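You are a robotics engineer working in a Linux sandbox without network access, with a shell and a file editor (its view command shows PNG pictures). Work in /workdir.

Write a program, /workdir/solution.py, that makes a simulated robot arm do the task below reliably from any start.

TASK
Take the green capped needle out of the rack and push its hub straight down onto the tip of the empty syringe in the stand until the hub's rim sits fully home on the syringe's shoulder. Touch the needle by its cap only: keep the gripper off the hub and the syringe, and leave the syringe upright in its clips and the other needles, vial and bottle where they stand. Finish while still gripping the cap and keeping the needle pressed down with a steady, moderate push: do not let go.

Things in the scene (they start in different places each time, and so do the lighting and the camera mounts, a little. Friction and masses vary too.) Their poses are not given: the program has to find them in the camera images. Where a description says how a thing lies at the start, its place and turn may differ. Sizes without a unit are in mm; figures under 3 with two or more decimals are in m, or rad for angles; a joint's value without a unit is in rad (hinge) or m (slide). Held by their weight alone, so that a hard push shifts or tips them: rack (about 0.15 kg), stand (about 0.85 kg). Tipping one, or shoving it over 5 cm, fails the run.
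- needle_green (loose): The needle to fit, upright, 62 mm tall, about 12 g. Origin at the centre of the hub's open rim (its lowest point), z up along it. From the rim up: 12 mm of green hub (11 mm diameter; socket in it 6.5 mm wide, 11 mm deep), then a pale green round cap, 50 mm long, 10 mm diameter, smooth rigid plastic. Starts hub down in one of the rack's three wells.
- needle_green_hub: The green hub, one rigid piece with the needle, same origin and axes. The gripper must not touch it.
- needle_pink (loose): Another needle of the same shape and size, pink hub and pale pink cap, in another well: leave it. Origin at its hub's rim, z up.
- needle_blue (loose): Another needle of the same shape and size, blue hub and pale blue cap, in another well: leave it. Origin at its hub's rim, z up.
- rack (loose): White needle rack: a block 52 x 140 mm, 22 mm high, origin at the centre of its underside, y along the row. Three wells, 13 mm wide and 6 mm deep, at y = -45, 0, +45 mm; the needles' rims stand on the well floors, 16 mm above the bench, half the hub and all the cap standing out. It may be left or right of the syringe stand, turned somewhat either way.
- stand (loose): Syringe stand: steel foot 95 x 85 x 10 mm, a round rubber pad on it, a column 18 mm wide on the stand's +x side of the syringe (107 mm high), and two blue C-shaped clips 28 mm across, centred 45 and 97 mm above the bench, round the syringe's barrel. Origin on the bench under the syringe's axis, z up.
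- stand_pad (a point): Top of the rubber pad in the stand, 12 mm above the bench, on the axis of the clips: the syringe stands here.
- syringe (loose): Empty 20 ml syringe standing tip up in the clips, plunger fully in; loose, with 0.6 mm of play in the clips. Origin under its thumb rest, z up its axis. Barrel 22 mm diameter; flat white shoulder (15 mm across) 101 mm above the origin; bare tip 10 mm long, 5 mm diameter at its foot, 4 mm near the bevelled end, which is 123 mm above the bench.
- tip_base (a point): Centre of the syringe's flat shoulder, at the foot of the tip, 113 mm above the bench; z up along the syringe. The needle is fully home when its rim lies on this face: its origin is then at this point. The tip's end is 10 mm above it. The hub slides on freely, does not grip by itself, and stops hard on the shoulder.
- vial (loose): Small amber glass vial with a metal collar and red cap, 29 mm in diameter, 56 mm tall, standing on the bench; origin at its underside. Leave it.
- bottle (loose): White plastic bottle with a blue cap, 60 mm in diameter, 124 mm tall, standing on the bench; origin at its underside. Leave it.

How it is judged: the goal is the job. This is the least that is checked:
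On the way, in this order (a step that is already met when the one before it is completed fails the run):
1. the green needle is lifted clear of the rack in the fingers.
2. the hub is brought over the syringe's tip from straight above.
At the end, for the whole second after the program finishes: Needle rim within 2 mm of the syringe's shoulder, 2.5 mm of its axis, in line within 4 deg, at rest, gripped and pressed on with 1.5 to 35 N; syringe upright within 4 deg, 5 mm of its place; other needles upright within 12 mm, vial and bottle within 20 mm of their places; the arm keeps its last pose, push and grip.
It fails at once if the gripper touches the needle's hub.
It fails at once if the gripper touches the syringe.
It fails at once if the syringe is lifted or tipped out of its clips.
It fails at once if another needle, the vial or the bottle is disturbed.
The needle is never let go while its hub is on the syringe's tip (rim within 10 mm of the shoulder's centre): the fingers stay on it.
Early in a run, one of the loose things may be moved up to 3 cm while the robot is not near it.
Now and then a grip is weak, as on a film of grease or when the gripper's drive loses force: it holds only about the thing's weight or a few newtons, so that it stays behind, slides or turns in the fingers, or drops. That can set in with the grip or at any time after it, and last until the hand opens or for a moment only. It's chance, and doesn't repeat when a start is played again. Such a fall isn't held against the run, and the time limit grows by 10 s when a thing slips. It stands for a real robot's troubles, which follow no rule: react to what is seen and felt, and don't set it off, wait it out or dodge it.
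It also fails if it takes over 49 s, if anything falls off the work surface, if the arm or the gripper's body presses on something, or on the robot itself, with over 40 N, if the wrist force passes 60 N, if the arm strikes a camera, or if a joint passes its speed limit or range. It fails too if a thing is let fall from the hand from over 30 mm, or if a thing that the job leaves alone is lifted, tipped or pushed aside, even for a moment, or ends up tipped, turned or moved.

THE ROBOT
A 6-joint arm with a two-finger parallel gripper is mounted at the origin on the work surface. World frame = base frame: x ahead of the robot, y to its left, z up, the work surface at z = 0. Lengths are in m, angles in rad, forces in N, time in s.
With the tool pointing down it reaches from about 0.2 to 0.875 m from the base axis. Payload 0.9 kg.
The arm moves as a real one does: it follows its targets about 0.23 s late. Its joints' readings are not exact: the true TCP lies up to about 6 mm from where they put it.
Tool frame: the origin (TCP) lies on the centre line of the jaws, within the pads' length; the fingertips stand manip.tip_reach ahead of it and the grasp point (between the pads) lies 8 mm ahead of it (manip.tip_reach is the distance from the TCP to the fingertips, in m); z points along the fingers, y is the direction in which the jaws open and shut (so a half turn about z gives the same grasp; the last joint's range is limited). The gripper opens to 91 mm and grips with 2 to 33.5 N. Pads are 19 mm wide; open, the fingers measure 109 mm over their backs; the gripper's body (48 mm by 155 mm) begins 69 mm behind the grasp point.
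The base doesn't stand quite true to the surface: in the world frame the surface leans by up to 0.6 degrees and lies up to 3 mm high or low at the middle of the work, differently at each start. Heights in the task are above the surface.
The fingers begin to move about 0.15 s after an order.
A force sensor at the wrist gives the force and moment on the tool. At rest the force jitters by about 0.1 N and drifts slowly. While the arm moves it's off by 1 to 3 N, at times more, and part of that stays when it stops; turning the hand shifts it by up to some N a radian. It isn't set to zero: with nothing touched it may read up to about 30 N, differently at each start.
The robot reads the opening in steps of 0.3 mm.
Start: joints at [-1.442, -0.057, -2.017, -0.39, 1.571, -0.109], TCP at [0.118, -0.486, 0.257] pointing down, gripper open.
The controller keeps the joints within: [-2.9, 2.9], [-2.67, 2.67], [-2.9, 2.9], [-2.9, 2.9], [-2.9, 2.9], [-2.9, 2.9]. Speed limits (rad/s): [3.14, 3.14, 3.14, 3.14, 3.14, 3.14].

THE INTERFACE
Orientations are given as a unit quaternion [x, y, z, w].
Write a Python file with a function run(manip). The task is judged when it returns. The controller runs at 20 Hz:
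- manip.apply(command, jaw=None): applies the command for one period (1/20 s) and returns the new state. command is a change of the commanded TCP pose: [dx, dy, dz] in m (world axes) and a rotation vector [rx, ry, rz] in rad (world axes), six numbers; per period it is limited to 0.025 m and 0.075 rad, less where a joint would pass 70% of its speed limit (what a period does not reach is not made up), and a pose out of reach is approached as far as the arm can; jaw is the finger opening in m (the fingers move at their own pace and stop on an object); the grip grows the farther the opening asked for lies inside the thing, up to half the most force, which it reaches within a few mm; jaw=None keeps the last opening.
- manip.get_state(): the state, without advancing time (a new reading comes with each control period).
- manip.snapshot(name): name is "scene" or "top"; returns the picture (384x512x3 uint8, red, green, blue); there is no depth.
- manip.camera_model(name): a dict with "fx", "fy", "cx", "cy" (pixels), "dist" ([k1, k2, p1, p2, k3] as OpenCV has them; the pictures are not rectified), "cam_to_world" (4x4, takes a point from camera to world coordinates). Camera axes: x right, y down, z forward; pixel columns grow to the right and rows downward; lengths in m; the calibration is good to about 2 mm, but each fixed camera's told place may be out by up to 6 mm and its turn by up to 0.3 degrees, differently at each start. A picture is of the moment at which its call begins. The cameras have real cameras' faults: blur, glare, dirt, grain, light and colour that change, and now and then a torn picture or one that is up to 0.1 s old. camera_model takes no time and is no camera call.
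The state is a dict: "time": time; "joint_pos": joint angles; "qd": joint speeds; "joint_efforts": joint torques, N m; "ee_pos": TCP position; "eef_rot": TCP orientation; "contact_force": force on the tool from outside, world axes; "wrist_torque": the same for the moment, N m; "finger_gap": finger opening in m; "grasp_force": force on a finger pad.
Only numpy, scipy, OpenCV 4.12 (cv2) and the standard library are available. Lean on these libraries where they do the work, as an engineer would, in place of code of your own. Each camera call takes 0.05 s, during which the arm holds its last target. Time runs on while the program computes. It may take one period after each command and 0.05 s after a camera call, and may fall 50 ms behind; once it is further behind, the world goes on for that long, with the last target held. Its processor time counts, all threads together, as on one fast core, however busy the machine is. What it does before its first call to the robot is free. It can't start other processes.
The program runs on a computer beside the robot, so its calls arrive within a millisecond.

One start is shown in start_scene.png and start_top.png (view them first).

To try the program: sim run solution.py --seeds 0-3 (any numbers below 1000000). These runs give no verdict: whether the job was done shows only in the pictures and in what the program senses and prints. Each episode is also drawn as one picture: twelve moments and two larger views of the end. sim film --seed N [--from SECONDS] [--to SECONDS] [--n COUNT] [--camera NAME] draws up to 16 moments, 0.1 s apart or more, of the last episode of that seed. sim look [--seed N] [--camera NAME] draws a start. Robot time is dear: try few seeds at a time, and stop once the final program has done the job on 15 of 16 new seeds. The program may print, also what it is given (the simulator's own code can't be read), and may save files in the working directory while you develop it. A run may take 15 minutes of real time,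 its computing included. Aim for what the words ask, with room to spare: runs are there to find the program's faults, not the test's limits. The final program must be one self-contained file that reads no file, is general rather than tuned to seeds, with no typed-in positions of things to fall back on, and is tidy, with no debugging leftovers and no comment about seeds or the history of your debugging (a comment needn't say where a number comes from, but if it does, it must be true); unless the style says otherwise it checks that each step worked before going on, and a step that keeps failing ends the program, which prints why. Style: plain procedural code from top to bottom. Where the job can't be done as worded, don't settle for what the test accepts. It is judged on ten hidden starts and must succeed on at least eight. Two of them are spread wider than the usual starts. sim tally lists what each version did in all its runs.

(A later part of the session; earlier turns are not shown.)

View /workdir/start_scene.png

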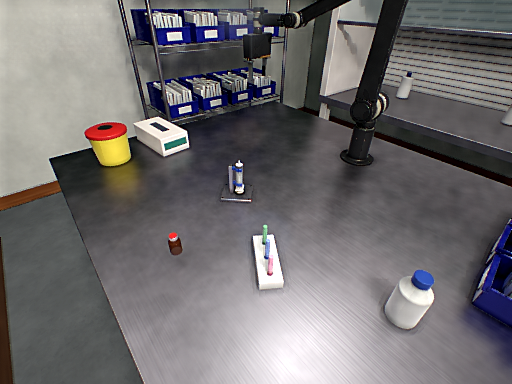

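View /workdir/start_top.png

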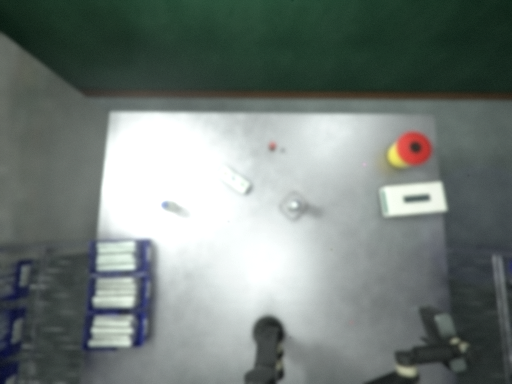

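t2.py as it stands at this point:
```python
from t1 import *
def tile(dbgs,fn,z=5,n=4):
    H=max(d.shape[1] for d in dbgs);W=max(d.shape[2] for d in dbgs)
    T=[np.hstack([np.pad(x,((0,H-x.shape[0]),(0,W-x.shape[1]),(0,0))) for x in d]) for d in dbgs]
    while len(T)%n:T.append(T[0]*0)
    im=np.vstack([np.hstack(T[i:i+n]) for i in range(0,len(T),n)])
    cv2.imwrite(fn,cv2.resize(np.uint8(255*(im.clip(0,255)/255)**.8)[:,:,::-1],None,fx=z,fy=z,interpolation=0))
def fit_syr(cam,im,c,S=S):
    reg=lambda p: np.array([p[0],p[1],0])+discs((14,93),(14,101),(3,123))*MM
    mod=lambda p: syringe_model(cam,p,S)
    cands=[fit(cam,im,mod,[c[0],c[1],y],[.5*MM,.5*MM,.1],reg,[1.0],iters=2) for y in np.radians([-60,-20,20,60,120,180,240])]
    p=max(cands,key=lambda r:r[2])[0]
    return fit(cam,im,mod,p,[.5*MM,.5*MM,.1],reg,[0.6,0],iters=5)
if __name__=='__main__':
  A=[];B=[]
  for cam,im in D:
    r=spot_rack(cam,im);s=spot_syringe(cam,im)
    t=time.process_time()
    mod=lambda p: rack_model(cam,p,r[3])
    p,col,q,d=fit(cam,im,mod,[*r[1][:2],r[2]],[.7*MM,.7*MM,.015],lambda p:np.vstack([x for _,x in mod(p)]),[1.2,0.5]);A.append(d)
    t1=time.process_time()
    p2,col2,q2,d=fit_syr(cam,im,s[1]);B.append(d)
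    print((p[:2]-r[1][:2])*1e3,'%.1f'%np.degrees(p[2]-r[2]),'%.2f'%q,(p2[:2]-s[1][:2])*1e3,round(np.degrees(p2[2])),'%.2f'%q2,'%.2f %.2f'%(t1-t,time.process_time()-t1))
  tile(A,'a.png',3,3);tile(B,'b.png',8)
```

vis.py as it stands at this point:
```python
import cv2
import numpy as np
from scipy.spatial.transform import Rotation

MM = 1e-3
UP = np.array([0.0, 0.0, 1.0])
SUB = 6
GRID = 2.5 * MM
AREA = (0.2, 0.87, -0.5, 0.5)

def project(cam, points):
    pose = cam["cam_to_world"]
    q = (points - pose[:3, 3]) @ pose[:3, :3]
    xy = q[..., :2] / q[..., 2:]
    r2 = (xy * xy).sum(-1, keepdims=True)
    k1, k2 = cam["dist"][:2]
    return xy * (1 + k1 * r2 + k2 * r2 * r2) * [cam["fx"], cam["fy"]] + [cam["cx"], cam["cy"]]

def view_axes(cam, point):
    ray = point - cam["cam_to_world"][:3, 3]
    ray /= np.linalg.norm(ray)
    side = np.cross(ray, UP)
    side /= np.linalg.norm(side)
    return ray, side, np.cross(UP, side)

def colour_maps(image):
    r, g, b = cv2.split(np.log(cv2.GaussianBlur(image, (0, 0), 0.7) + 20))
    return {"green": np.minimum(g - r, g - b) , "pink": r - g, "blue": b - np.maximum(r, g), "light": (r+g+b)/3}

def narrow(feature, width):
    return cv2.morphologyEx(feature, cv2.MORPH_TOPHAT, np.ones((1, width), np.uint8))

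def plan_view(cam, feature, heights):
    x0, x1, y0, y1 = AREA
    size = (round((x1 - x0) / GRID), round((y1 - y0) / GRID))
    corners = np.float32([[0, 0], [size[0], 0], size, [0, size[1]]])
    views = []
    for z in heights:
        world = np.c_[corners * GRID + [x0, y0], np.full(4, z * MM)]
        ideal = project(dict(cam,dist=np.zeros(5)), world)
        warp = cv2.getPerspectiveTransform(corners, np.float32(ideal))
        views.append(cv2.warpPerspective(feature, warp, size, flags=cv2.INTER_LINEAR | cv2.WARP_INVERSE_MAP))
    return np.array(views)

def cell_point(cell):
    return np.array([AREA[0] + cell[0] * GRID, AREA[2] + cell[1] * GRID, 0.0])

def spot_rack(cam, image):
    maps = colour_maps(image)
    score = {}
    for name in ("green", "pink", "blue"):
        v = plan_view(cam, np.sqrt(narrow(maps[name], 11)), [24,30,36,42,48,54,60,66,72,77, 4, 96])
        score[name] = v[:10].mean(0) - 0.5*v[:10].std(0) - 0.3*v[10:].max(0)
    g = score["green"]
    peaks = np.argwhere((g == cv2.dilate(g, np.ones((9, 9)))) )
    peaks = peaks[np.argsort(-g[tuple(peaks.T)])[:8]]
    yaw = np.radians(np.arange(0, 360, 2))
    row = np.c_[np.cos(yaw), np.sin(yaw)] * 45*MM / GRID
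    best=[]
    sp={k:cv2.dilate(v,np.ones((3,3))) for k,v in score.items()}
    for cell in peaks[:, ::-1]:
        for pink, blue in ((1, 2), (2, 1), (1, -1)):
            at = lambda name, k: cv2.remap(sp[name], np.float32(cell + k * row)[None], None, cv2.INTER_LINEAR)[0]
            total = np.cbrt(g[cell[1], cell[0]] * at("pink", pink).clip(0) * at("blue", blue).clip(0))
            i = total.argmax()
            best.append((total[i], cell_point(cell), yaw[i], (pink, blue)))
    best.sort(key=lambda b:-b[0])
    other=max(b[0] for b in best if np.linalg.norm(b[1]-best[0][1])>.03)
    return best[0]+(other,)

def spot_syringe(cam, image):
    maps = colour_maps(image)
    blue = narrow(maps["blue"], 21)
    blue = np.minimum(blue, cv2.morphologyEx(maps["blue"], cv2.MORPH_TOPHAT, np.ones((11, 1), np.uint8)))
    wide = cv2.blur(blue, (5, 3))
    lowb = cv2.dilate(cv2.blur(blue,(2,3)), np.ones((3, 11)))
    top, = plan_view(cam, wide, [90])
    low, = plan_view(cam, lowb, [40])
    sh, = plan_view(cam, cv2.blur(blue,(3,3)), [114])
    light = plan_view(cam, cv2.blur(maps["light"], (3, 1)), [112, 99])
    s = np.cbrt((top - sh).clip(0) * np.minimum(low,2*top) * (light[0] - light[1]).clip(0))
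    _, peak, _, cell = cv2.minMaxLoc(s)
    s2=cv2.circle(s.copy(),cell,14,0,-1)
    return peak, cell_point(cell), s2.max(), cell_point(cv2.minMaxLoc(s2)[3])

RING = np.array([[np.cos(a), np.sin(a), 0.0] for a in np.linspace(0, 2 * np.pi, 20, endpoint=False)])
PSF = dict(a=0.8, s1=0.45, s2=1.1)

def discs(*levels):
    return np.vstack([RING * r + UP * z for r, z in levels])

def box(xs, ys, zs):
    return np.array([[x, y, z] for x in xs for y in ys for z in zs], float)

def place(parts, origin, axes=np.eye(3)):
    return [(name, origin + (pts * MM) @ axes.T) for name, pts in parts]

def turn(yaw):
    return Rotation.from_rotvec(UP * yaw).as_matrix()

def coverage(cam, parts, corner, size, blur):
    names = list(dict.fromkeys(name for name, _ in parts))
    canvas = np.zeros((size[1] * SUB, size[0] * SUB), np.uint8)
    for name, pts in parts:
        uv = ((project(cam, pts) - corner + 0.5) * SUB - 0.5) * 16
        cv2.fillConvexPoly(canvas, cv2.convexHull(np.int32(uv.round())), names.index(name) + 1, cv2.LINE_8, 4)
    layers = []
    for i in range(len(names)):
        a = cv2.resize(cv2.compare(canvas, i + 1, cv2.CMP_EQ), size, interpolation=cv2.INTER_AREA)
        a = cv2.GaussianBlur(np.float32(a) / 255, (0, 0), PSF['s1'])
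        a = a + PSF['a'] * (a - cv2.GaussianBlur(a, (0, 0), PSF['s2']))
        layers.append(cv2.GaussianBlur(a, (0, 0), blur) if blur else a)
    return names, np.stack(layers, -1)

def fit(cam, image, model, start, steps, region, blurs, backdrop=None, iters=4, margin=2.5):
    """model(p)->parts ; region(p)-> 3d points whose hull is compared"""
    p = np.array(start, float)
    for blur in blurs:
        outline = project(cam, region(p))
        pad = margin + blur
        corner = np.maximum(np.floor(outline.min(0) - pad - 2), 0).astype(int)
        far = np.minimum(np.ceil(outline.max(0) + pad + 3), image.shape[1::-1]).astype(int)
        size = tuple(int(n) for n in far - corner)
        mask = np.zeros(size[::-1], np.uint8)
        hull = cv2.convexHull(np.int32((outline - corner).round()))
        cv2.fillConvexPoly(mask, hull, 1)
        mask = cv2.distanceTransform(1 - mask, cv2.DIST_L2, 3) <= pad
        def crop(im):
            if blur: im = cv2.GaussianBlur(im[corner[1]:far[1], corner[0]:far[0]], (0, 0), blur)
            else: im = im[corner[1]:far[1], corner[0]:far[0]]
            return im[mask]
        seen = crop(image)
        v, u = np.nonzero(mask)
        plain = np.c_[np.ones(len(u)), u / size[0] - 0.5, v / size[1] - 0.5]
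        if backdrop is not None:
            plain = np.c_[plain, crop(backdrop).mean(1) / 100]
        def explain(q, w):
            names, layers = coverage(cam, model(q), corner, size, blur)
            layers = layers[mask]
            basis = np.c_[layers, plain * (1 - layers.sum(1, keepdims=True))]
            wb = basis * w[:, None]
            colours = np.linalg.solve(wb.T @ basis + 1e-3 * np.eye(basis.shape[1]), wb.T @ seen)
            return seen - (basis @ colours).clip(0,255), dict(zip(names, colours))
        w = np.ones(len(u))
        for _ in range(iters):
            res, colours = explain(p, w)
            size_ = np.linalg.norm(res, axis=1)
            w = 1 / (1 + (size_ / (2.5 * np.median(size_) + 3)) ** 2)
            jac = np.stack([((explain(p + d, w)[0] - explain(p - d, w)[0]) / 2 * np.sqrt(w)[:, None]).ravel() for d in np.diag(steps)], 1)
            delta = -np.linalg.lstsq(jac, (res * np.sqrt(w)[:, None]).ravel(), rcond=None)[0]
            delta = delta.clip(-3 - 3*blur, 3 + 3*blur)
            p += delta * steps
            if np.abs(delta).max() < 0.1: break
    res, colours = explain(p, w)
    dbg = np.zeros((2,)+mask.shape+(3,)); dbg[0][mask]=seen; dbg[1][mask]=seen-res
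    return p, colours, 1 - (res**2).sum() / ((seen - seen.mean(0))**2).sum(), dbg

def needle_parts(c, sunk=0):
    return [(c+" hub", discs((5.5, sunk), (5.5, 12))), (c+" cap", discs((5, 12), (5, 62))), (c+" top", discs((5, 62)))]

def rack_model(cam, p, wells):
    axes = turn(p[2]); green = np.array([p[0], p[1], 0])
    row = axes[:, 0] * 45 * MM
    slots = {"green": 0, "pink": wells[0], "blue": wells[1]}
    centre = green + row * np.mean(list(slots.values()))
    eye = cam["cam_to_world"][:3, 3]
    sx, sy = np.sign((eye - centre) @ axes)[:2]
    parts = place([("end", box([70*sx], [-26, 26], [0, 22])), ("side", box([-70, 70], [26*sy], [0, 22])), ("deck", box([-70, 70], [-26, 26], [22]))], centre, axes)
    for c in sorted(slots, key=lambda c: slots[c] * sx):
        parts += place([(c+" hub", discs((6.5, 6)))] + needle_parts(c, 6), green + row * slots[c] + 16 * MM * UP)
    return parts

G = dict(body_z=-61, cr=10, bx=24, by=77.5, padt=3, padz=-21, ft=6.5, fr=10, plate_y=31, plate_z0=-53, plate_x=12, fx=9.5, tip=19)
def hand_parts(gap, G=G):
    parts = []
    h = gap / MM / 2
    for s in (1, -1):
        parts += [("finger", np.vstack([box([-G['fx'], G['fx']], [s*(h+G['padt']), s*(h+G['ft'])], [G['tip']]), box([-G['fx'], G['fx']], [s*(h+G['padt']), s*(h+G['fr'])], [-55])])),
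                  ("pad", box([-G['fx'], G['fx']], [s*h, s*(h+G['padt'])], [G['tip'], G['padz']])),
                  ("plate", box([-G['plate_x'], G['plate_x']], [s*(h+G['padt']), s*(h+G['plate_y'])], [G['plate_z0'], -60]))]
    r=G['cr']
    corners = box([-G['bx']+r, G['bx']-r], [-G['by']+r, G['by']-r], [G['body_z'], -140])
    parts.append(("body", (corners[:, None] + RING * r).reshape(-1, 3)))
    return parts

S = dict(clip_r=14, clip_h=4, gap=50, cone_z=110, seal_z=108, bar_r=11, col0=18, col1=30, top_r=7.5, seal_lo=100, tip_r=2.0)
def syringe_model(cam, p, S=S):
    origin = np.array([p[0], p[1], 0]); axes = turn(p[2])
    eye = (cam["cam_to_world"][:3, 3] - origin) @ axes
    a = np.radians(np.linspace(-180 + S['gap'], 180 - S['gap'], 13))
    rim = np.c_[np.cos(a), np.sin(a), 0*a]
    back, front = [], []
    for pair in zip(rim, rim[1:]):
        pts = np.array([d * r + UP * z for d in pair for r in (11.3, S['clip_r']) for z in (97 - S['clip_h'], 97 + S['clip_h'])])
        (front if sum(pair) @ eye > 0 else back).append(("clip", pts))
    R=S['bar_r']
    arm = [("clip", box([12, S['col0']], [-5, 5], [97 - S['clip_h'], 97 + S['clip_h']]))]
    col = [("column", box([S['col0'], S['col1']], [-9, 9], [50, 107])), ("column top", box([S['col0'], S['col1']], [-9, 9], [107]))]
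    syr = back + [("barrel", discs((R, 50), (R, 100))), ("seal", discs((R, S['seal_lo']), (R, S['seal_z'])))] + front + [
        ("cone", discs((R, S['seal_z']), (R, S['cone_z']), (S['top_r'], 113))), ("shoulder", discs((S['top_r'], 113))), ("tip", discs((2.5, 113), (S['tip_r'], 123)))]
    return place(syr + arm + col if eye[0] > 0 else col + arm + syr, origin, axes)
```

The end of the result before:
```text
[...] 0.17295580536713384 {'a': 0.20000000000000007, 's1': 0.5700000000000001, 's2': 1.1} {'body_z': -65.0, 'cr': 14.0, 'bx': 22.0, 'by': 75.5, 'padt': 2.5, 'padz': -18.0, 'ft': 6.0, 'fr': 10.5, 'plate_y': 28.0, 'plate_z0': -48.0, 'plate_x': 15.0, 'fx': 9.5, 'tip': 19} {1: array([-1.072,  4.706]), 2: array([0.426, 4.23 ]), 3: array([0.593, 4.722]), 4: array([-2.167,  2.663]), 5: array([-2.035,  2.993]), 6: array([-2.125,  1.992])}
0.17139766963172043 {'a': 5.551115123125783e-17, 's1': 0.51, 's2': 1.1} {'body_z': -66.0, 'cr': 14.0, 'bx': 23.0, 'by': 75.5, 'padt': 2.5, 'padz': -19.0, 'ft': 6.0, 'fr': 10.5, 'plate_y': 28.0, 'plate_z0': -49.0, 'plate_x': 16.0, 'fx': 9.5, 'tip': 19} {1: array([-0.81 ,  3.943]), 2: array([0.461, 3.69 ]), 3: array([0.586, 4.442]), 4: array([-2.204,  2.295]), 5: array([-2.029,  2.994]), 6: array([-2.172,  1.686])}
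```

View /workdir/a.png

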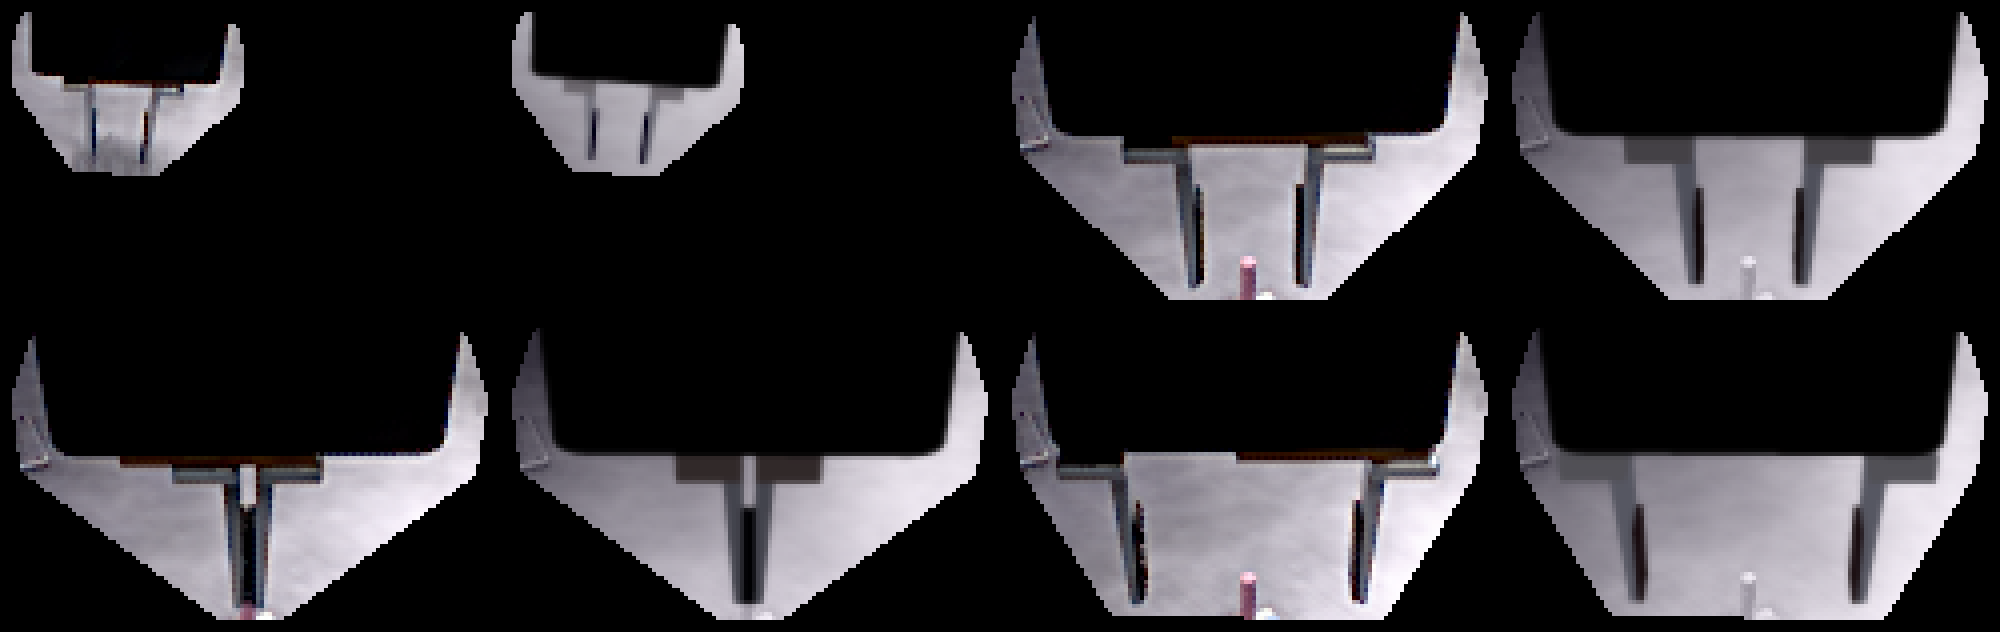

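```bash
cd /workdir; sed -i 's/crop(backdrop).mean(1) \/ 100/crop(backdrop) \/ 100/' vis.py; cat >> vis.py <<'E'

S = dict(clip_r=14, clip_h=4, cone_z=110.5, seal_z=109, bar_r=11, top_r=7.5, seal_r=10.5, tip_r=2.0)
def syringe_parts(S=S):
    """frame: x to the right in view, y away from the camera"""
    back, front = [], []
    for k in range(20):
        pts = np.array([RING[j % 20] * r + UP * z for j in (k, k+1) for r in (11.3, S['clip_r']) for z in (97 - S['clip_h'], 97 + S['clip_h'])])
        (back if k < 10 else front).append(("clip %d" % (k * 6 // 20), pts))
    R=S['bar_r']
    tip = discs((2.5, 113), (S['tip_r'], 123))
    return back + [("barrel", discs((R, 60), (R, 95))), ("seal", discs((S['seal_r'], 95), (S['seal_r'], S['seal_z'])))] + front + [
        ("cone", discs((R, S['seal_z']), (R, S['cone_z']), (S['top_r'], 113))), ("shoulder", discs((S['top_r'], 113))), ("tip left", tip), ("tip right", tip[tip[:,0]>-1e-6])]
E
cat > t4.py <<'E'
from t2 import *
import vis
PSF.update(a=.5,s1=.45,s2=1.1)
def fs(cam,im,c,blurs,iters=5):
    _,side,fw=view_axes(cam,c+UP*.113);ax=np.c_[side,fw,UP]
    parts=syringe_parts()
    o=lambda p:c+p[0]*side+p[1]*fw
    r=fit(cam,im,lambda p:place(parts,o(p),ax),[0,0],[.5*MM,.8*MM],lambda p:o(p)+discs((12,100),(3,123))*MM,blurs,iters=iters,margin=2)
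    return (o(r[0]),)+r
C=[spot_syringe(c,i)[1] for c,i in D];C0=list(C)
C=[fs(c,i,p,[1,.5,0])[0] for (c,i),p in zip(D,C)]
def cost(): return sum(1-fs(c,i,p,[0],0)[3] for (c,i),p in zip(D,C))
for rep in range(5):
  for d,key,st in [(PSF,'a',.2),(PSF,'s1',.04),(PSF,'s2',.15)]+[(S,k,.3) for k in S if k not in('top_r',)]:
    c=cost()
    for sg in(1,-1):
        for _ in range(4):
            d[key]+=sg*st;c2=cost()
            if c2<c-1e-6:c=c2
            else:d[key]-=sg*st;break
  C=[fs(c,i,p,[0])[0] for (c,i),p in zip(D,C)]
  print(round(c,3),{k:round(v,2) for k,v in {**PSF,**S}.items()})
R=[fs(c,i,p,[0]) for (c,i),p in zip(D,C)]
for (c,i),r,c0 in zip(D,R,C0):
    _,side,fw=view_axes(c,c0)
    print((r[0]-c0)@np.c_[side,fw]*1e3,round(r[3],2),[((fs(c,i,c0+d,[1,.5,0])[0]-r[0])@np.c_[side,fw]*1e3).round(1).tolist() for d in (0,side*.003,-side*.003,fw*.005,-fw*.005)])
tile([r[4] for r in R],'b.png',10)
E
OMP_NUM_THREADS=1 python3 t4.py
```

View /workdir/b.png

```text
1.538 {'a': 0.7, 's1': 0.49, 's2': 1.25, 'clip_r': 15.2, 'clip_h': 4.9, 'cone_z': 109.9, 'seal_z': 109.9, 'bar_r': 10.7, 'top_r': 7.5, 'seal_r': 9.9, 'tip_r': 2.0}
1.459 {'a': 0.9, 's1': 0.49, 's2': 1.4, 'clip_r': 14.6, 'clip_h': 4.9, 'cone_z': 110.2, 'seal_z': 109.9, 'bar_r': 10.7, 'top_r': 7.5, 'seal_r': 9.9, 'tip_r': 2.0}
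1.453 {'a': 1.1, 's1': 0.49, 's2': 1.4, 'clip_r': 14.6, 'clip_h': 4.9, 'cone_z': 110.5, 'seal_z': 109.9, 'bar_r': 10.7, 'top_r': 7.5, 'seal_r': 9.9, 'tip_r': 2.0}
1.454 {'a': 1.1, 's1': 0.49, 's2': 1.4, 'clip_r': 14.6, 'clip_h': 4.9, 'cone_z': 110.5, 'seal_z': 109.9, 'bar_r': 10.7, 'top_r': 7.5, 'seal_r': 9.9, 'tip_r': 2.0}
1.45 {'a': 1.1, 's1': 0.49, 's2': 1.4, 'clip_r': 14.6, 'clip_h': 4.9, 'cone_z': 110.5, 'seal_z': 109.9, 'bar_r': 10.7, 'top_r': 7.5, 'seal_r': 9.9, 'tip_r': 2.0}
[-0.186  3.887] 0.88 [[0.0, -0.3], [0.1, -0.3], [0.0, -0.3], [0.0, -0.2], [0.0, -0.3]]
[2.253 2.306] 0.85 [[0.0, 0.1], [0.0, 0.0], [0.0, 0.0], [0.0, 0.1], [0.0, -0.0]]
[-0.453  4.795] 0.85 [[-0.0, 0.1], [-0.0, -0.0], [-0.0, 0.0], [-0.0, 0.1], [-0.0, 0.0]]
[1.71  2.474] 0.91 [[0.0, -0.0], [-0.0, -0.1], [-0.0, 0.0], [-0.0, -0.1], [-0.0, -0.0]]
[5.705 2.113] 0.88 [[0.0, -0.1], [0.0, -0.0], [0.0, -0.0], [0.0, -0.0], [0.0, -0.1]]
[0.567 1.897] 0.88 [[0.0, 0.1], [-0.0, 0.1], [0.0, 0.1], [0.0, 0.2], [0.0, 0.1]]
[-1.833  1.857] 0.91 [[0.0, 0.0], [0.0, -0.0], [0.0, -0.1], [0.0, -0.1], [0.0, 0.0]]
[-2.141  0.02 ] 0.84 [[-0.1, -0.8], [-0.1, -0.6], [-0.1, -1.1], [-0.0, -0.3], [-0.4, -2.3]]
[-2.193  4.043] 0.95 [[0.0, -0.0], [0.0, -0.0], [-0.0, -0.0], [0.0, -0.0], [0.0, -0.0]]
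[-6.018  0.056] 0.86 [[-0.0, -0.0], [0.3, 0.2], [-0.0, -0.0], [0.0, 0.0], [-0.0, -0.1]]
[-5.693  0.192] 0.9 [[-0.0, -0.0], [-0.0, -0.0], [0.0, -0.0], [-0.0, 0.0], [-0.0, -0.1]]
[0.393 0.282] 0.75 [[0.1, 0.3], [0.1, 0.2], [0.1, 0.2], [-0.0, -0.0], [0.1, 0.3]]
```

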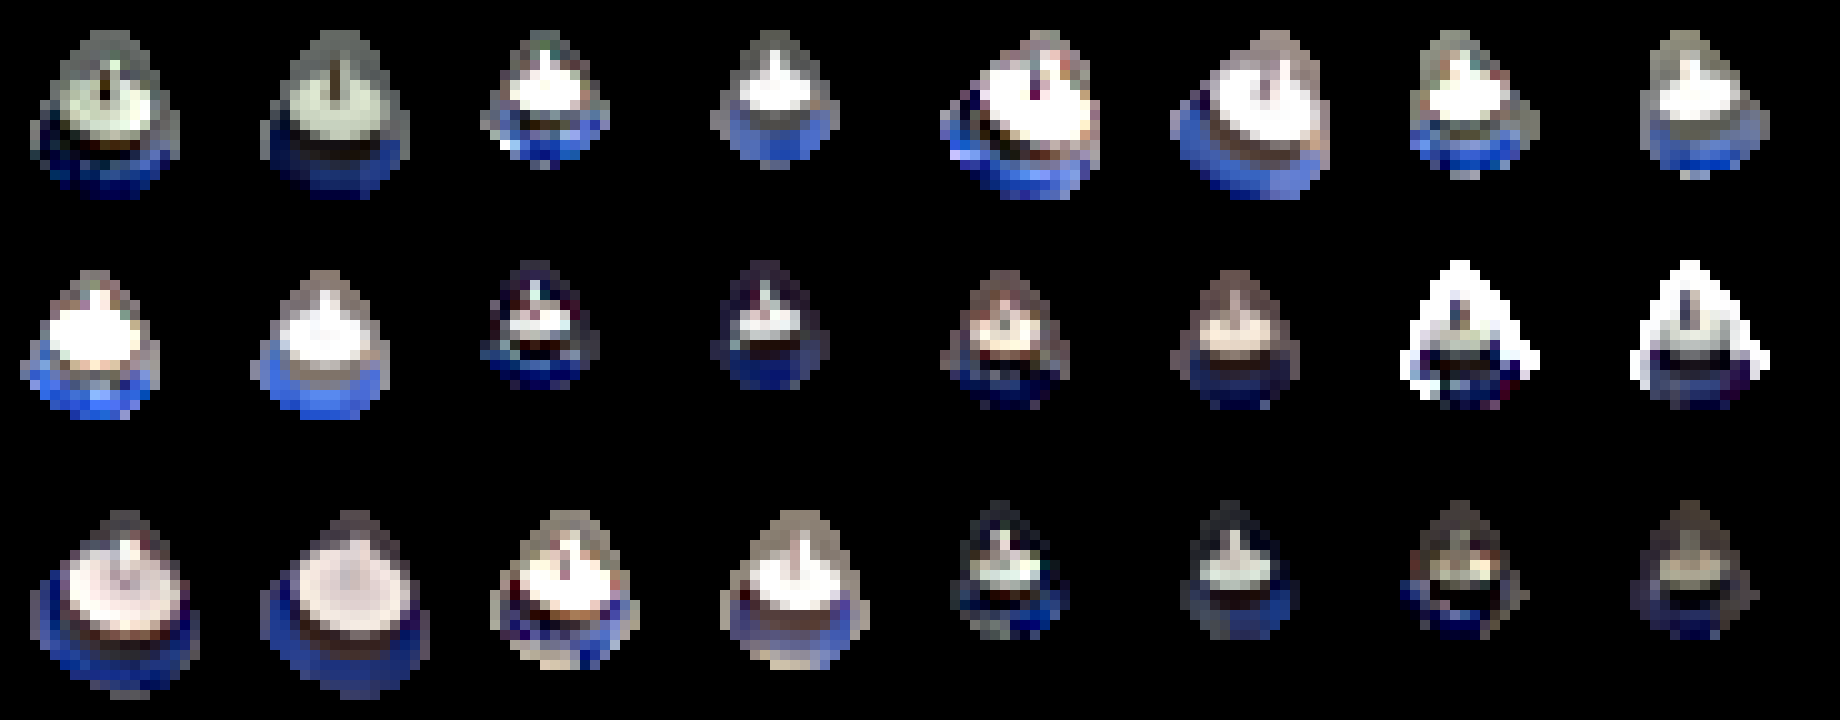

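```bash
cd /workdir; cat > solution.py <<'E'
"""Fit the green capped needle onto the syringe in the stand.

The scene camera gives the line of sight to each thing, by fitting a drawn model to the picture.
The hand and the held needle are fitted in the same way, which cancels the errors of the camera's
mount and of the joints' readings. Touch gives the height, and so the place along each line.
Shapes are in mm; everything else is in m, rad, N and s.
"""
from types import SimpleNamespace

import cv2
import numpy as np
from scipy.spatial.transform import Rotation

cv2.setNumThreads(1)

MM = 1e-3
UP = np.array([0.0, 0.0, 1.0])
PERIOD = 0.05

WELL_FLOOR = 16 * MM            # heights above the bench
CAP_TOP = 78 * MM
TIP_END = 123 * MM
NEEDLE_LENGTH = 62 * MM
TIP_LENGTH = 10 * MM

GRIP_DEPTH = 25 * MM            # length of cap between the fingers
OPENING = 34 * MM               # clears the cap and its neighbours
TRAVEL_HEIGHT = 0.20            # of the TCP; the held needle clears the bottle
TOUCH_FORCE = 1.2
PRESS_FORCE = 8.0

REACH = (0.2, 0.87, -0.5, 0.5)  # searched part of the bench: x from, x to, y from, y to
CELL = 2.5 * MM
SUBPIXELS = 6
RING = np.array([[np.cos(a), np.sin(a), 0.0] for a in np.linspace(0, 2 * np.pi, 20, endpoint=False)])


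class Failed(Exception):
    """A step that cannot be made to work; the message says why."""


# ---------------------------------------------------------------- camera

def picture(arm, frames=5):
    """Average several frames, leaving out each pixel's extremes (grain, torn frames)."""
    stack = np.array([arm.manip.snapshot("scene") for _ in range(frames)])
    return (stack.sum(0, dtype=np.float32) - stack.min(0) - stack.max(0)) / (frames - 2)


def project(cam, points):
    pose = cam["cam_to_world"]
    local = (points - pose[:3, 3]) @ pose[:3, :3]
    xy = local[..., :2] / local[..., 2:]
    r2 = (xy * xy).sum(-1, keepdims=True)
    k1, k2 = cam["dist"][:2]
    return xy * (1 + k1 * r2 + k2 * r2 * r2) * [cam["fx"], cam["fy"]] + [cam["cx"], cam["cy"]]


def sight(cam, point):
    """Unit vector along the line of sight to a point."""
    ray = point - cam["cam_to_world"][:3, 3]
    return ray / np.linalg.norm(ray)


def view_axes(cam, point):
    """Columns: to the right as the camera sees the point, level and away from the camera, up."""
    right = np.cross(sight(cam, point), UP)
    right /= np.linalg.norm(right)
    return np.c_[right, np.cross(UP, right), UP]


def along_sight(point, ray, height):
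    return point + ray * (height - point[2]) / ray[2]


# ---------------------------------------------------------------- rough search by colour

def colour_maps(image):
    r, g, b = cv2.split(np.log(cv2.GaussianBlur(image, (0, 0), 0.7) + 20))
    return {"green": g - np.maximum(r, b), "pink": r - g, "blue": b - np.maximum(r, g), "light": (r + g + b) / 3}


def smaller_than(feature, rows, columns):
    return cv2.morphologyEx(feature, cv2.MORPH_TOPHAT, np.ones((rows, columns), np.uint8))


def plan_views(cam, feature, heights):
    """Resample a picture on level grids over the bench, one for each height in mm."""
    x0, x1, y0, y1 = REACH
    size = (round((x1 - x0) / CELL), round((y1 - y0) / CELL))
    corners = np.float32([[0, 0], [size[0], 0], size, [0, size[1]]])
    views = []
    for z in heights:
        pixels = project(dict(cam, dist=np.zeros(5)), np.c_[corners * CELL + [x0, y0], np.full(4, z * MM)])
        warp = cv2.getPerspectiveTransform(corners, np.float32(pixels))
        views.append(cv2.warpPerspective(feature, warp, size, flags=cv2.INTER_LINEAR | cv2.WARP_INVERSE_MAP))
    return np.array(views)


def cell_place(cell):
    return np.array([REACH[0] + cell[0] * CELL, REACH[2] + cell[1] * CELL, 0.0])


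def strongest_cells(score, count):
    peaks = np.argwhere(score == cv2.dilate(score, np.ones((9, 9), np.uint8)))
    return peaks[np.argsort(-score[tuple(peaks.T)])[:count], ::-1]


def spot_needles(cam, image):
    """Find three upright coloured rods in a row, 45 mm apart.

    Returns the score, the green one's place, the row's heading and the wells of pink and blue,
    counted from green.
    """
    maps = colour_maps(image)
    rods = {}
    for colour in ("green", "pink", "blue"):
        views = plan_views(cam, np.sqrt(smaller_than(maps[colour], 1, 11)), [*range(24, 79, 6), 4, 96])
        rod, beyond = views[:-2], views[-2:]
        rods[colour] = (rod.mean(0) - 0.5 * rod.std(0) - 0.3 * beyond.max(0)).clip(0)
    near = {colour: cv2.dilate(rods[colour], None) for colour in ("pink", "blue")}
    headings = np.radians(np.arange(0, 360, 2))
    pitch = np.c_[np.cos(headings), np.sin(headings)] * 45 * MM / CELL
    rows = []
    for cell in strongest_cells(rods["green"], 8):
        for wells in ((1, 2), (2, 1), (1, -1)):
            score = rods["green"][cell[1], cell[0]]
            for colour, well in zip(near, wells):
                score = score * cv2.remap(near[colour], np.float32([cell + well * pitch]), None, cv2.INTER_LINEAR)[0]
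            rows.append((np.cbrt(score.max()), cell_place(cell), headings[score.argmax()], wells))
    return max(rows, key=lambda row: row[0])


def spot_syringe(cam, image):
    """Find two small blue clips, one over the other, under a light shoulder: (score, place)."""
    maps = colour_maps(image)
    blue = np.minimum(smaller_than(maps["blue"], 1, 21), smaller_than(maps["blue"], 11, 1))
    upper, = plan_views(cam, cv2.blur(blue, (5, 3)), [90])
    lower, = plan_views(cam, cv2.dilate(cv2.blur(blue, (2, 3)), np.ones((3, 11), np.uint8)), [40])
    above, = plan_views(cam, cv2.blur(blue, (3, 3)), [114])
    shoulder, seal = plan_views(cam, cv2.blur(maps["light"], (3, 1)), [112, 99])
    score = np.cbrt((upper - above).clip(0) * np.minimum(lower, 2 * upper) * (shoulder - seal).clip(0))
    _, best, _, cell = cv2.minMaxLoc(score)
    return best, cell_place(cell)


# ---------------------------------------------------------------- shapes
# A shape is a list of (name, corner points) of convex parts, drawn in order; each name has one colour.

def discs(*levels):
    """Points of circles about z, each given as (radius, height)."""
    return np.vstack([RING * radius + UP * z for radius, z in levels])


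def box(xs, ys, zs):
    return np.array([[x, y, z] for x in xs for y in ys for z in zs], float)


def placed(parts, origin, axes):
    return [(name, origin + points * MM @ axes.T) for name, points in parts]


def needle_shape(colour, hidden=0):
    return [(colour + " hub", discs((5.5, hidden), (5.5, 12))),
            (colour + " cap", discs((5, 12), (5, 62))),
            (colour + " top", discs((5, 62)))]


def rack_shape(cam, green, heading, wells):
    axes = Rotation.from_rotvec(UP * heading).as_matrix()
    pitch = axes[:, 0] * 45 * MM
    well_of = {"green": 0, "pink": wells[0], "blue": wells[1]}
    centre = green + pitch * sum(wells) / 3
    end, side, _ = np.sign(-sight(cam, centre) @ axes)
    parts = placed([("end", box([70 * end], [-26, 26], [0, 22])),
                    ("side", box([-70, 70], [26 * side], [0, 22])),
                    ("deck", box([-70, 70], [-26, 26], [22]))], centre, axes)
    for colour in sorted(well_of, key=lambda c: well_of[c] * end):
        needle = [(colour + " hub", discs((6.5, 6)))] + needle_shape(colour, hidden=6)
        parts += placed(needle, green + pitch * well_of[colour] + UP * WELL_FLOOR, axes)
    return parts


def syringe_shape():
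    """The syringe's top in view axes. The clip has six colours, so the stand's turn is not needed."""
    clip = [("clip %d" % (k * 6 // 20),
             np.array([RING[j % 20] * r + UP * z for j in (k, k + 1) for r in (11.3, 14.6) for z in (92, 102)]))
            for k in range(20)]
    tip = discs((2.5, 113), (2, 123))
    return (clip[:10] + [("barrel", discs((10.7, 60), (10.7, 95))), ("seal", discs((10, 95), (10, 110)))] + clip[10:]
            + [("cone", discs((10.7, 110), (10.7, 110.5), (7.5, 113))), ("shoulder", discs((7.5, 113))),
               ("tip left", tip), ("tip right", tip[tip[:, 0] > -1e-6])])


def hand_shape(gap):
    """The fingers and the gripper's body in the tool frame."""
    half = gap / MM / 2
    parts = []
    for s in (1, -1):
        inner = s * (half + 2.5)
        parts += [("finger", np.vstack([box([-9.5, 9.5], [inner, s * (half + 6)], [19]),
                                        box([-9.5, 9.5], [inner, s * (half + 10.5)], [-55])])),
                  ("pad", box([-9.5, 9.5], [s * half, inner], [19, -19])),
                  ("carriage", box([-15, 15], [inner, s * (half + 29)], [-49, -60]))]
    parts.append(("rail", box([-16, 16], [-45, 45], [-58, -66])))
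    corners = box([-10, 10], [-62, 62], [-66, -140])
    return parts + [("body", (corners[:, None] + RING * 14).reshape(-1, 3))]


# ---------------------------------------------------------------- fitting shapes to a picture

def draw(cam, parts, corner, size, blur):
    """How much of each pixel each name covers, with the camera's softness and sharpening."""
    names = list(dict.fromkeys(name for name, _ in parts))
    canvas = np.zeros((size[1] * SUBPIXELS, size[0] * SUBPIXELS), np.uint8)
    for name, points in parts:
        outline = ((project(cam, points) - corner + 0.5) * SUBPIXELS - 0.5) * 16
        cv2.fillConvexPoly(canvas, cv2.convexHull(np.int32(outline.round())), names.index(name) + 1, cv2.LINE_8, 4)
    cover = np.dstack([cv2.resize(cv2.compare(canvas, label + 1, cv2.CMP_EQ), size, interpolation=cv2.INTER_AREA)
                       for label in range(len(names))])
    cover = cv2.GaussianBlur(np.float32(cover) / 255, (0, 0), np.hypot(0.49, blur))
    return names, 2 * cover - cv2.GaussianBlur(cover, (0, 0), 1.4)


def fit(cam, image, shape, region, start, steps, blurs, backdrop=None, rounds=4):
    """Adjust the parameters of shape(params) until it looks like the picture within region(params).

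    The parts' colours and the background are solved for by least squares at every step, so the
    lighting need not be known. Returns the parameters, the colours and the share explained.
    """
    params = np.array(start, float)
    for blur in blurs:
        outline = project(cam, region(params))
        margin = 2 + blur
        corner = np.maximum(outline.min(0) - margin - 2, 0).astype(int)
        far = np.minimum(outline.max(0) + margin + 4, image.shape[1::-1]).astype(int)
        if (far - corner).min() < 8:
            raise Failed("a thing to be measured is out of the camera's view")
        size = tuple((far - corner).tolist())
        outside = np.ones(size[::-1], np.uint8)
        cv2.fillConvexPoly(outside, cv2.convexHull(np.int32((outline - corner).round())), 0)
        mask = cv2.distanceTransform(outside, cv2.DIST_L2, 3) <= margin

        def pixels(source):
            window = source[corner[1]:far[1], corner[0]:far[0]]
            return (cv2.GaussianBlur(window, (0, 0), blur) if blur else window)[mask]

        seen = pixels(image)
        background = np.c_[np.ones(len(seen)), np.argwhere(mask) / mask.shape - 0.5]
        if backdrop is not None:
            background = np.c_[background, pixels(backdrop) / 100]

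        def explain(trial, weights):
            names, cover = draw(cam, shape(trial), corner, size, blur)
            cover = cover[mask]
            basis = np.c_[cover, background * (1 - cover.sum(1, keepdims=True))]
            weighted = (basis * weights ** 2).T
            colours = np.linalg.solve(weighted @ basis + 1e-3 * np.eye(len(weighted)), weighted @ seen)
            return seen - (basis @ colours).clip(0, 255), dict(zip(names, colours))

        weights = np.ones((len(seen), 1))
        misfit, colours = explain(params, weights)
        for _ in range(rounds):
            error = np.linalg.norm(misfit, axis=1, keepdims=True)
            weights = 1 / np.hypot(1, error / (2.5 * np.median(error) + 3))
            slopes = [((explain(params + d, weights)[0] - explain(params - d, weights)[0]) * weights / 2).ravel()
                      for d in np.diag(steps)]
            change = -np.linalg.lstsq(np.transpose(slopes), (misfit * weights).ravel(), rcond=None)[0]
            params += change.clip(-3 - 3 * blur, 3 + 3 * blur) * steps
            misfit, colours = explain(params, weights)
            if np.abs(change).max() < 0.1:
                break
    return params, colours, 1 - (misfit ** 2).sum() / ((seen - seen.mean(0)) ** 2).sum()


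def measure_cap_top(cam, image):
    """The top of the green needle in the rack as the camera places it, or None."""
    score, green, heading, wells = spot_needles(cam, image)

    def shape(p):
        return rack_shape(cam, np.array([p[0], p[1], 0]), p[2], wells)

    params, _, share = fit(cam, image, shape, lambda p: np.vstack([points for _, points in shape(p)]),
                           [*green[:2], heading], [0.7 * MM, 0.7 * MM, 0.015], (1.2, 0.5), rounds=3)
    print("DBG rack", score, params, share)
    return np.array([*params[:2], CAP_TOP]) if score > 0.2 and share > 0.6 else None


def measure_tip_end(cam, image):
    """The end of the syringe's tip as the camera places it, or None."""
    score, foot = spot_syringe(cam, image)
    axes, parts = view_axes(cam, foot), syringe_shape()
    params, _, share = fit(cam, image, lambda p: placed(parts, foot + axes[:, :2] @ p, axes),
                           lambda p: foot + axes[:, :2] @ p + discs((12, 100), (3, 123)) * MM,
                           [0, 0], [0.5 * MM, 0.8 * MM], (1.0, 0.5, 0))
    print("DBG syr", score, foot + axes[:, :2] @ params, share)
    return foot + axes[:, :2] @ params + UP * TIP_END if score > 0.3 and share > 0.55 else None


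def measure_hand(arm, image):
    """From the TCP as the joints report it to the TCP as the camera places it, or None."""
    tcp, axes = arm.state["ee_pos"], Rotation.from_quat(arm.state["eef_rot"]).as_matrix()
    right = view_axes(arm.cam, tcp)[:, 0]
    across = np.c_[right, np.cross(right, sight(arm.cam, tcp))]
    parts = hand_shape(arm.state["finger_gap"])
    region = np.vstack([box([-24, 24], [-82, 82], [-61, -90]), box([-10, 10], [-14, 14], [22])]) * MM @ axes.T
    params, _, share = fit(arm.cam, image, lambda p: placed(parts, tcp + across @ p, axes),
                           lambda p: tcp + across @ p + region, arm.seen_offset @ across, [0.7 * MM] * 2,
                           (2.5, 0.6), arm.backdrop)
    print("DBG hand", params / MM, share)
    return across @ params if share > 0.6 and np.linalg.norm(params) < 25 * MM else None


def measure_held_rim(arm, image, expected):
    """The held needle's rim as the camera places it, searched above and below where it is expected."""
    axes, parts = view_axes(arm.cam, expected), needle_shape("green")
    across = axes[:, [0, 2]]

    def shape(p):
        return placed(parts, expected + across @ p, axes)

    def region(p):
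        return expected + across @ p + discs((6, -1), (6, 23)) * MM

    params, colours, share = fit(arm.cam, image, shape, region, [0, 0], [0.5 * MM] * 2, (1.0, 0.5, 0), arm.backdrop)
    r, g, b = colours["green cap"]
    print("DBG rim", params / MM, share, colours["green cap"], colours["green hub"])
    return expected + across @ params if share > 0.5 and g > max(r, b) else None


# ---------------------------------------------------------------- motion

def step(arm, shift=(0, 0, 0), turn=(0, 0, 0)):
    """One control period."""
    arm.state = arm.manip.apply(np.r_[shift, turn], arm.jaw)
    arm.target = arm.target + shift
    arm.attitude = Rotation.from_rotvec(turn) * arm.attitude
    return arm.state


def wait(arm, seconds):
    """Hold the target; returns the mean force over that time."""
    return np.mean([step(arm)["contact_force"] for _ in range(round(seconds / PERIOD))], axis=0)


def facing_camera(cam, point):
    """Hand pointing down with the jaws across the view, so that the needle shows between them."""
    right, away, _ = view_axes(cam, point).T
    return Rotation.from_matrix(np.c_[-away, -right, -UP])


def move(arm, goal, speed=0.3, attitude=None):
    """Send the target along a straight line, starting and stopping smoothly."""
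    shift = goal - arm.target
    turn = np.zeros(3) if attitude is None else (attitude * arm.attitude.inv()).as_rotvec()
    distance = np.linalg.norm(shift)
    duration = max(1.5 * distance / speed, 1.5 * np.linalg.norm(turn) / 1.3, np.sqrt(distance / 0.3), PERIOD)
    t = np.linspace(0, 1, int(np.ceil(duration / PERIOD)) + 1)
    for share in np.diff(3 * t ** 2 - 2 * t ** 3):
        step(arm, shift * share, turn * share)


def settle(arm):
    """Wait for the arm to catch up, then take its reported place as the target."""
    for count in range(30):
        before = arm.state["ee_pos"]
        if np.linalg.norm(step(arm)["ee_pos"] - before) < 0.08 * MM and count >= 4:
            break
    arm.target = arm.state["ee_pos"].copy()


def go(arm, goal, speed=0.3, attitude=None):
    move(arm, goal, speed, attitude)
    settle(arm)


def feel_down(arm, floor, speed, direction=-UP, hold=None):
    """Creep down along a direction until something pushes back, and back off at once.

    While creeping, the TCP is kept over the place `hold`, if given. Returns where the TCP was at
    the touch, or None if it got down to the height `floor` without one.
    """
    arm.rest_force = wait(arm, 0.15)
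    slope = direction / -direction[2]
    while arm.state["ee_pos"][2] > floor:
        shift = slope * speed * PERIOD
        if hold is not None:
            shift[:2] = 0.12 * (hold - arm.state["ee_pos"])[:2]
        push = step(arm, shift)["contact_force"] - arm.rest_force
        if push[2] > TOUCH_FORCE:
            touch = arm.state["ee_pos"].copy()
            step(arm, slope * (arm.target[2] - touch[2] - 0.8 * MM))
            print("DBG touch", arm.state["time"], touch / MM, push)
            return touch
        arm.rest_force = arm.rest_force + 0.05 * push
    return None


def look_for(arm, measure, what):
    """Measure something in fresh pictures; returns the result and the picture it came from."""
    for _ in range(3):
        image = picture(arm)
        result = measure(arm.cam, image)
        if result is not None:
            return result, image
    raise Failed("cannot find " + what)


# ---------------------------------------------------------------- the steps of the job

def find_cap_by_touch(arm, cap_top):
    """Return the TCP's place with the shut fingertips on the middle of the green cap's top."""
    reach = UP * arm.manip.tip_reach
    arm.jaw = 0.0
    for _ in range(3):
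        go(arm, cap_top - arm.seen_offset + reach + UP * 40 * MM, 0.45, facing_camera(arm.cam, cap_top))
        hovered = cap_top
        cap_top, image = look_for(arm, measure_cap_top, "the green needle in the rack")
        offset = measure_hand(arm, image)
        if offset is None:
            continue
        arm.seen_offset = offset
        ray = sight(arm.cam, cap_top)
        on_sight = cap_top - offset + reach
        level = CAP_TOP + reach[2]
        go(arm, along_sight(on_sight, ray, level + 10 * MM))
        touch = feel_down(arm, level - 11 * MM, 5 * MM, ray)
        if touch is not None:
            return along_sight(on_sight, ray, touch[2]), cap_top
        go(arm, arm.target + UP * 30 * MM)
    raise Failed("cannot see the hand or feel the top of the cap")


def grip_and_lift(arm, on_cap):
    """Grip the cap and lift it clear of the rack; returns whether the fingers still hold it."""
    move(arm, on_cap + UP * 5 * MM)
    arm.jaw = OPENING
    settle(arm)
    while arm.state["finger_gap"] < OPENING - 5 * MM:
        step(arm)
    go(arm, on_cap - UP * GRIP_DEPTH, 0.08)
    arm.jaw = 12 * MM
    wait(arm, 0.3)
    arm.jaw = 0.0
    wait(arm, 0.5)
    arm.grip_place = arm.state["ee_pos"].copy()
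    print("DBG grip", arm.state["time"], arm.state["finger_gap"], arm.state["grasp_force"], (arm.grip_place - on_cap) / MM)
    move(arm, arm.target + UP * 20 * MM, 0.06)
    move(arm, np.r_[arm.target[:2], TRAVEL_HEIGHT], 0.25)
    return arm.state["finger_gap"] > 7 * MM


def next_try(misses):
    """The offset from the aim (right, away) most likely to go on, given the offsets that did not."""
    ticks = np.arange(-8, 8.01, 0.25)
    grid = np.stack(np.meshgrid(ticks, ticks), -1)
    belief = (1 + ((grid / [0.9, 1.4]) ** 2).sum(-1) / 4) ** -3
    for miss in misses:
        belief *= 0.03 + 1 / (1 + np.exp(4 * (1.3 - np.linalg.norm(grid - miss / MM, axis=-1))))
    chance = cv2.GaussianBlur(belief, (0, 0), 3.0)
    return grid.reshape(-1, 2)[chance.argmax()] * MM


def bring_onto_tip(arm, tip_end):
    """Lower the hub over the tip until its rim meets the shoulder; returns the TCP's place there."""
    to_rim = -UP * (arm.manip.tip_reach + NEEDLE_LENGTH - GRIP_DEPTH)
    level = arm.grip_place[2] + TIP_END - WELL_FLOOR
    ray, axes = sight(arm.cam, tip_end), view_axes(arm.cam, tip_end)[:, :2]
    hover = along_sight(tip_end - arm.seen_offset - to_rim, ray, level) + UP * 22 * MM
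    go(arm, hover, 0.35, facing_camera(arm.cam, tip_end))
    tip_end, image = look_for(arm, measure_tip_end, "the syringe")
    offset = measure_hand(arm, image)
    rim = measure_held_rim(arm, image, arm.state["ee_pos"] + offset + to_rim)
    if rim is None:
        raise Failed("needle lost")
    on_sight = tip_end - rim + arm.state["ee_pos"]
    misses, clearance = [], 6 * MM
    for _ in range(14):
        aim = along_sight(on_sight, ray, level)
        spot = aim + axes @ next_try([(miss - aim) @ axes for miss in misses])
        move(arm, np.r_[arm.target[:2], max(arm.target[2], level + 4 * MM)])
        move(arm, np.r_[spot[:2], arm.target[2]])
        go(arm, spot + UP * clearance)
        touch = feel_down(arm, level - 16 * MM, 5 * MM, hold=spot)
        if touch is None:
            raise Failed("no touch")
        print("DBG peck", (touch - aim) @ view_axes(arm.cam, tip_end) / MM)
        if touch[2] < level - 6 * MM:
            level = touch[2] + TIP_LENGTH
            if np.linalg.norm((along_sight(on_sight, ray, level) - touch)[:2]) < 5 * MM:
                print("DBG home", (touch - along_sight(on_sight, ray, level)) @ axes / MM)
                return touch
        else:
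            level, clearance = touch[2], 1.5 * MM
            misses.append(touch)
    raise Failed("the hub does not go onto the tip")


def press_home(arm):
    for _ in range(60):
        push = arm.state["contact_force"] - arm.rest_force
        step(arm, -UP * np.clip((PRESS_FORCE - push[2]) * 0.012, -0.1, 0.1) * MM)
    print("DBG press", push)
    picture(arm)
    print("DBG after", wait(arm, 1.0) - arm.rest_force, arm.state["time"])


def run(manip):
    state = manip.get_state()
    arm = SimpleNamespace(manip=manip, cam=manip.camera_model("scene"), state=state, jaw=0.0,
                          target=state["ee_pos"].copy(), attitude=Rotation.from_quat(state["eef_rot"]),
                          seen_offset=np.zeros(3))
    try:
        cap_top, arm.backdrop = look_for(arm, measure_cap_top, "the green needle in the rack")
        tip_end = spot_syringe(arm.cam, arm.backdrop)[1] + UP * TIP_END
        move(arm, np.r_[cap_top[:2], TRAVEL_HEIGHT], 0.45, facing_camera(arm.cam, cap_top))
        on_cap, cap_top = find_cap_by_touch(arm, cap_top)
        if not grip_and_lift(arm, on_cap):
            raise Failed("not held")
        bring_onto_tip(arm, tip_end)
        press_home(arm)
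    except Failed as reason:
        print("Stopped:", reason)
E
cat > rec.txt <<'E'

_run = run
_picture = picture
def run(manip):
    import pickle, traceback
    global picture
    np.set_printoptions(precision=3, suppress=True, linewidth=200)
    log, pics = [], []
    class P:
        tip_reach = manip.tip_reach
        get_state = staticmethod(manip.get_state); camera_model = staticmethod(manip.camera_model); snapshot = staticmethod(manip.snapshot)
        def apply(self, c, jaw=None):
            s = manip.apply(c, jaw); log.append(dict(s, cmd=np.array(c), jaw=jaw)); return s
    def picture(arm, *a, **k):
        im = _picture(arm, *a, **k); pics.append((manip.get_state(), im)); return im
    try: _run(P())
    except Exception: print(traceback.format_exc())
    cam = manip.camera_model("scene")
    tag = "%d_%d" % (cam["cam_to_world"][0, 3] * 1e5, len(log))
    print("TAG", tag)
    pickle.dump((cam, log, [(s, im.astype(np.float16)) for s, im in pics]), open("/workdir/d/r%s.pkl" % tag, "wb"))
E
cat > dev.sh <<'E'
cat solution.py rec.txt > dev.py; sim run dev.py --seeds $@ | tee -a runs.log
E
sh dev.sh 0-1
```

```text
seed 0: ran (26.56 s, 0.56 s of it while the program computed)
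  peaks (forces smoothed over 0.04 s; joint_speed as a share of its limit): {'wrist_N': 7.01, 'joint_speed': 0.39}
  printed:
    DBG rack 0.47472095 [0.573 0.207 4.122] 0.8815355805352539
    DBG rack 0.4780364 [0.573 0.207 4.125] 0.8617782320403455
    DBG hand [-3.299  7.812] 0.9752719102131688
    DBG touch 7.075 [585.211 219.223 103.967] [ 0.056 -0.138  1.343]
    DBG grip 9.925 0.009599 16.73244595527649 [  0.198  -0.322 -24.836]
    DBG syr 0.7716862559318542 [ 0.534 -0.123  0.   ] 0.8503408428294486
    DBG hand [0.289 5.863] 0.7700539968540187
    DBG rim [ 1.487 -1.263] 0.5400907136882331 [118.074 169.341 121.301] [ 60.73  121.929  64.547]
    DBG touch 17.2083 [ 547.859 -106.147  183.777] [-0.179  0.186  1.253]
    DBG peck [-0.116 -0.394 -2.355]
    DBG touch 21.0083 [ 545.851 -109.862  173.94 ] [-0.156  0.066  1.736]
    DBG peck [-0.48  -0.11  -9.837]
    DBG home [-0.481  0.164]
    DBG press [-1.081  1.455  6.545]
    DBG after [-1.194  1.206  6.593] 25.2583
    TAG 92044_474
seed 1: ran (25.54 s, 0.49 s of it while the program computed)
  peaks (forces smoothed over 0.04 s; joint_speed as a share of its limit): {'wrist_N': 6.55, 'joint_speed': 0.28}
  printed:
    DBG rack 0.5389891 [ 0.503 -0.295  1.939] 0.9068820720039463
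    DBG rack 0.5293352 [ 0.503 -0.295  1.94 ] 0.8911986270677478
    DBG hand [-0.418 -4.97 ] 0.9417815772465916
    DBG touch 7.5167 [ 501.206 -297.885  100.852] [ 0.262 -0.236  1.262]
    DBG grip 10.3667 0.009599 16.750086843967438 [  0.127   0.01  -24.856]
    DBG syr 1.122335433959961 [0.577 0.15  0.   ] 0.8616450241811311
    DBG hand [-3.677 -3.875] 0.9005337942385989
    DBG rim [0.299 0.99 ] 0.5931819386712285 [29.462 58.771 38.115] [21.121 44.841 21.867]
    DBG touch 19.9917 [575.685 152.37  172.15 ] [-0.266  0.015  1.509]
    DBG peck [ -0.588  -0.247 -10.846]
    DBG home [-0.588 -1.275]
    DBG press [-0.468  0.033  6.395]
    DBG after [-0.671 -0.082  6.596] 24.2417
    TAG 92724_455
seed 0 drawn, picture: /workdir/pics/film_15_0.png
seed 1 drawn, picture: /workdir/pics/film_15_1.png
2 run
```

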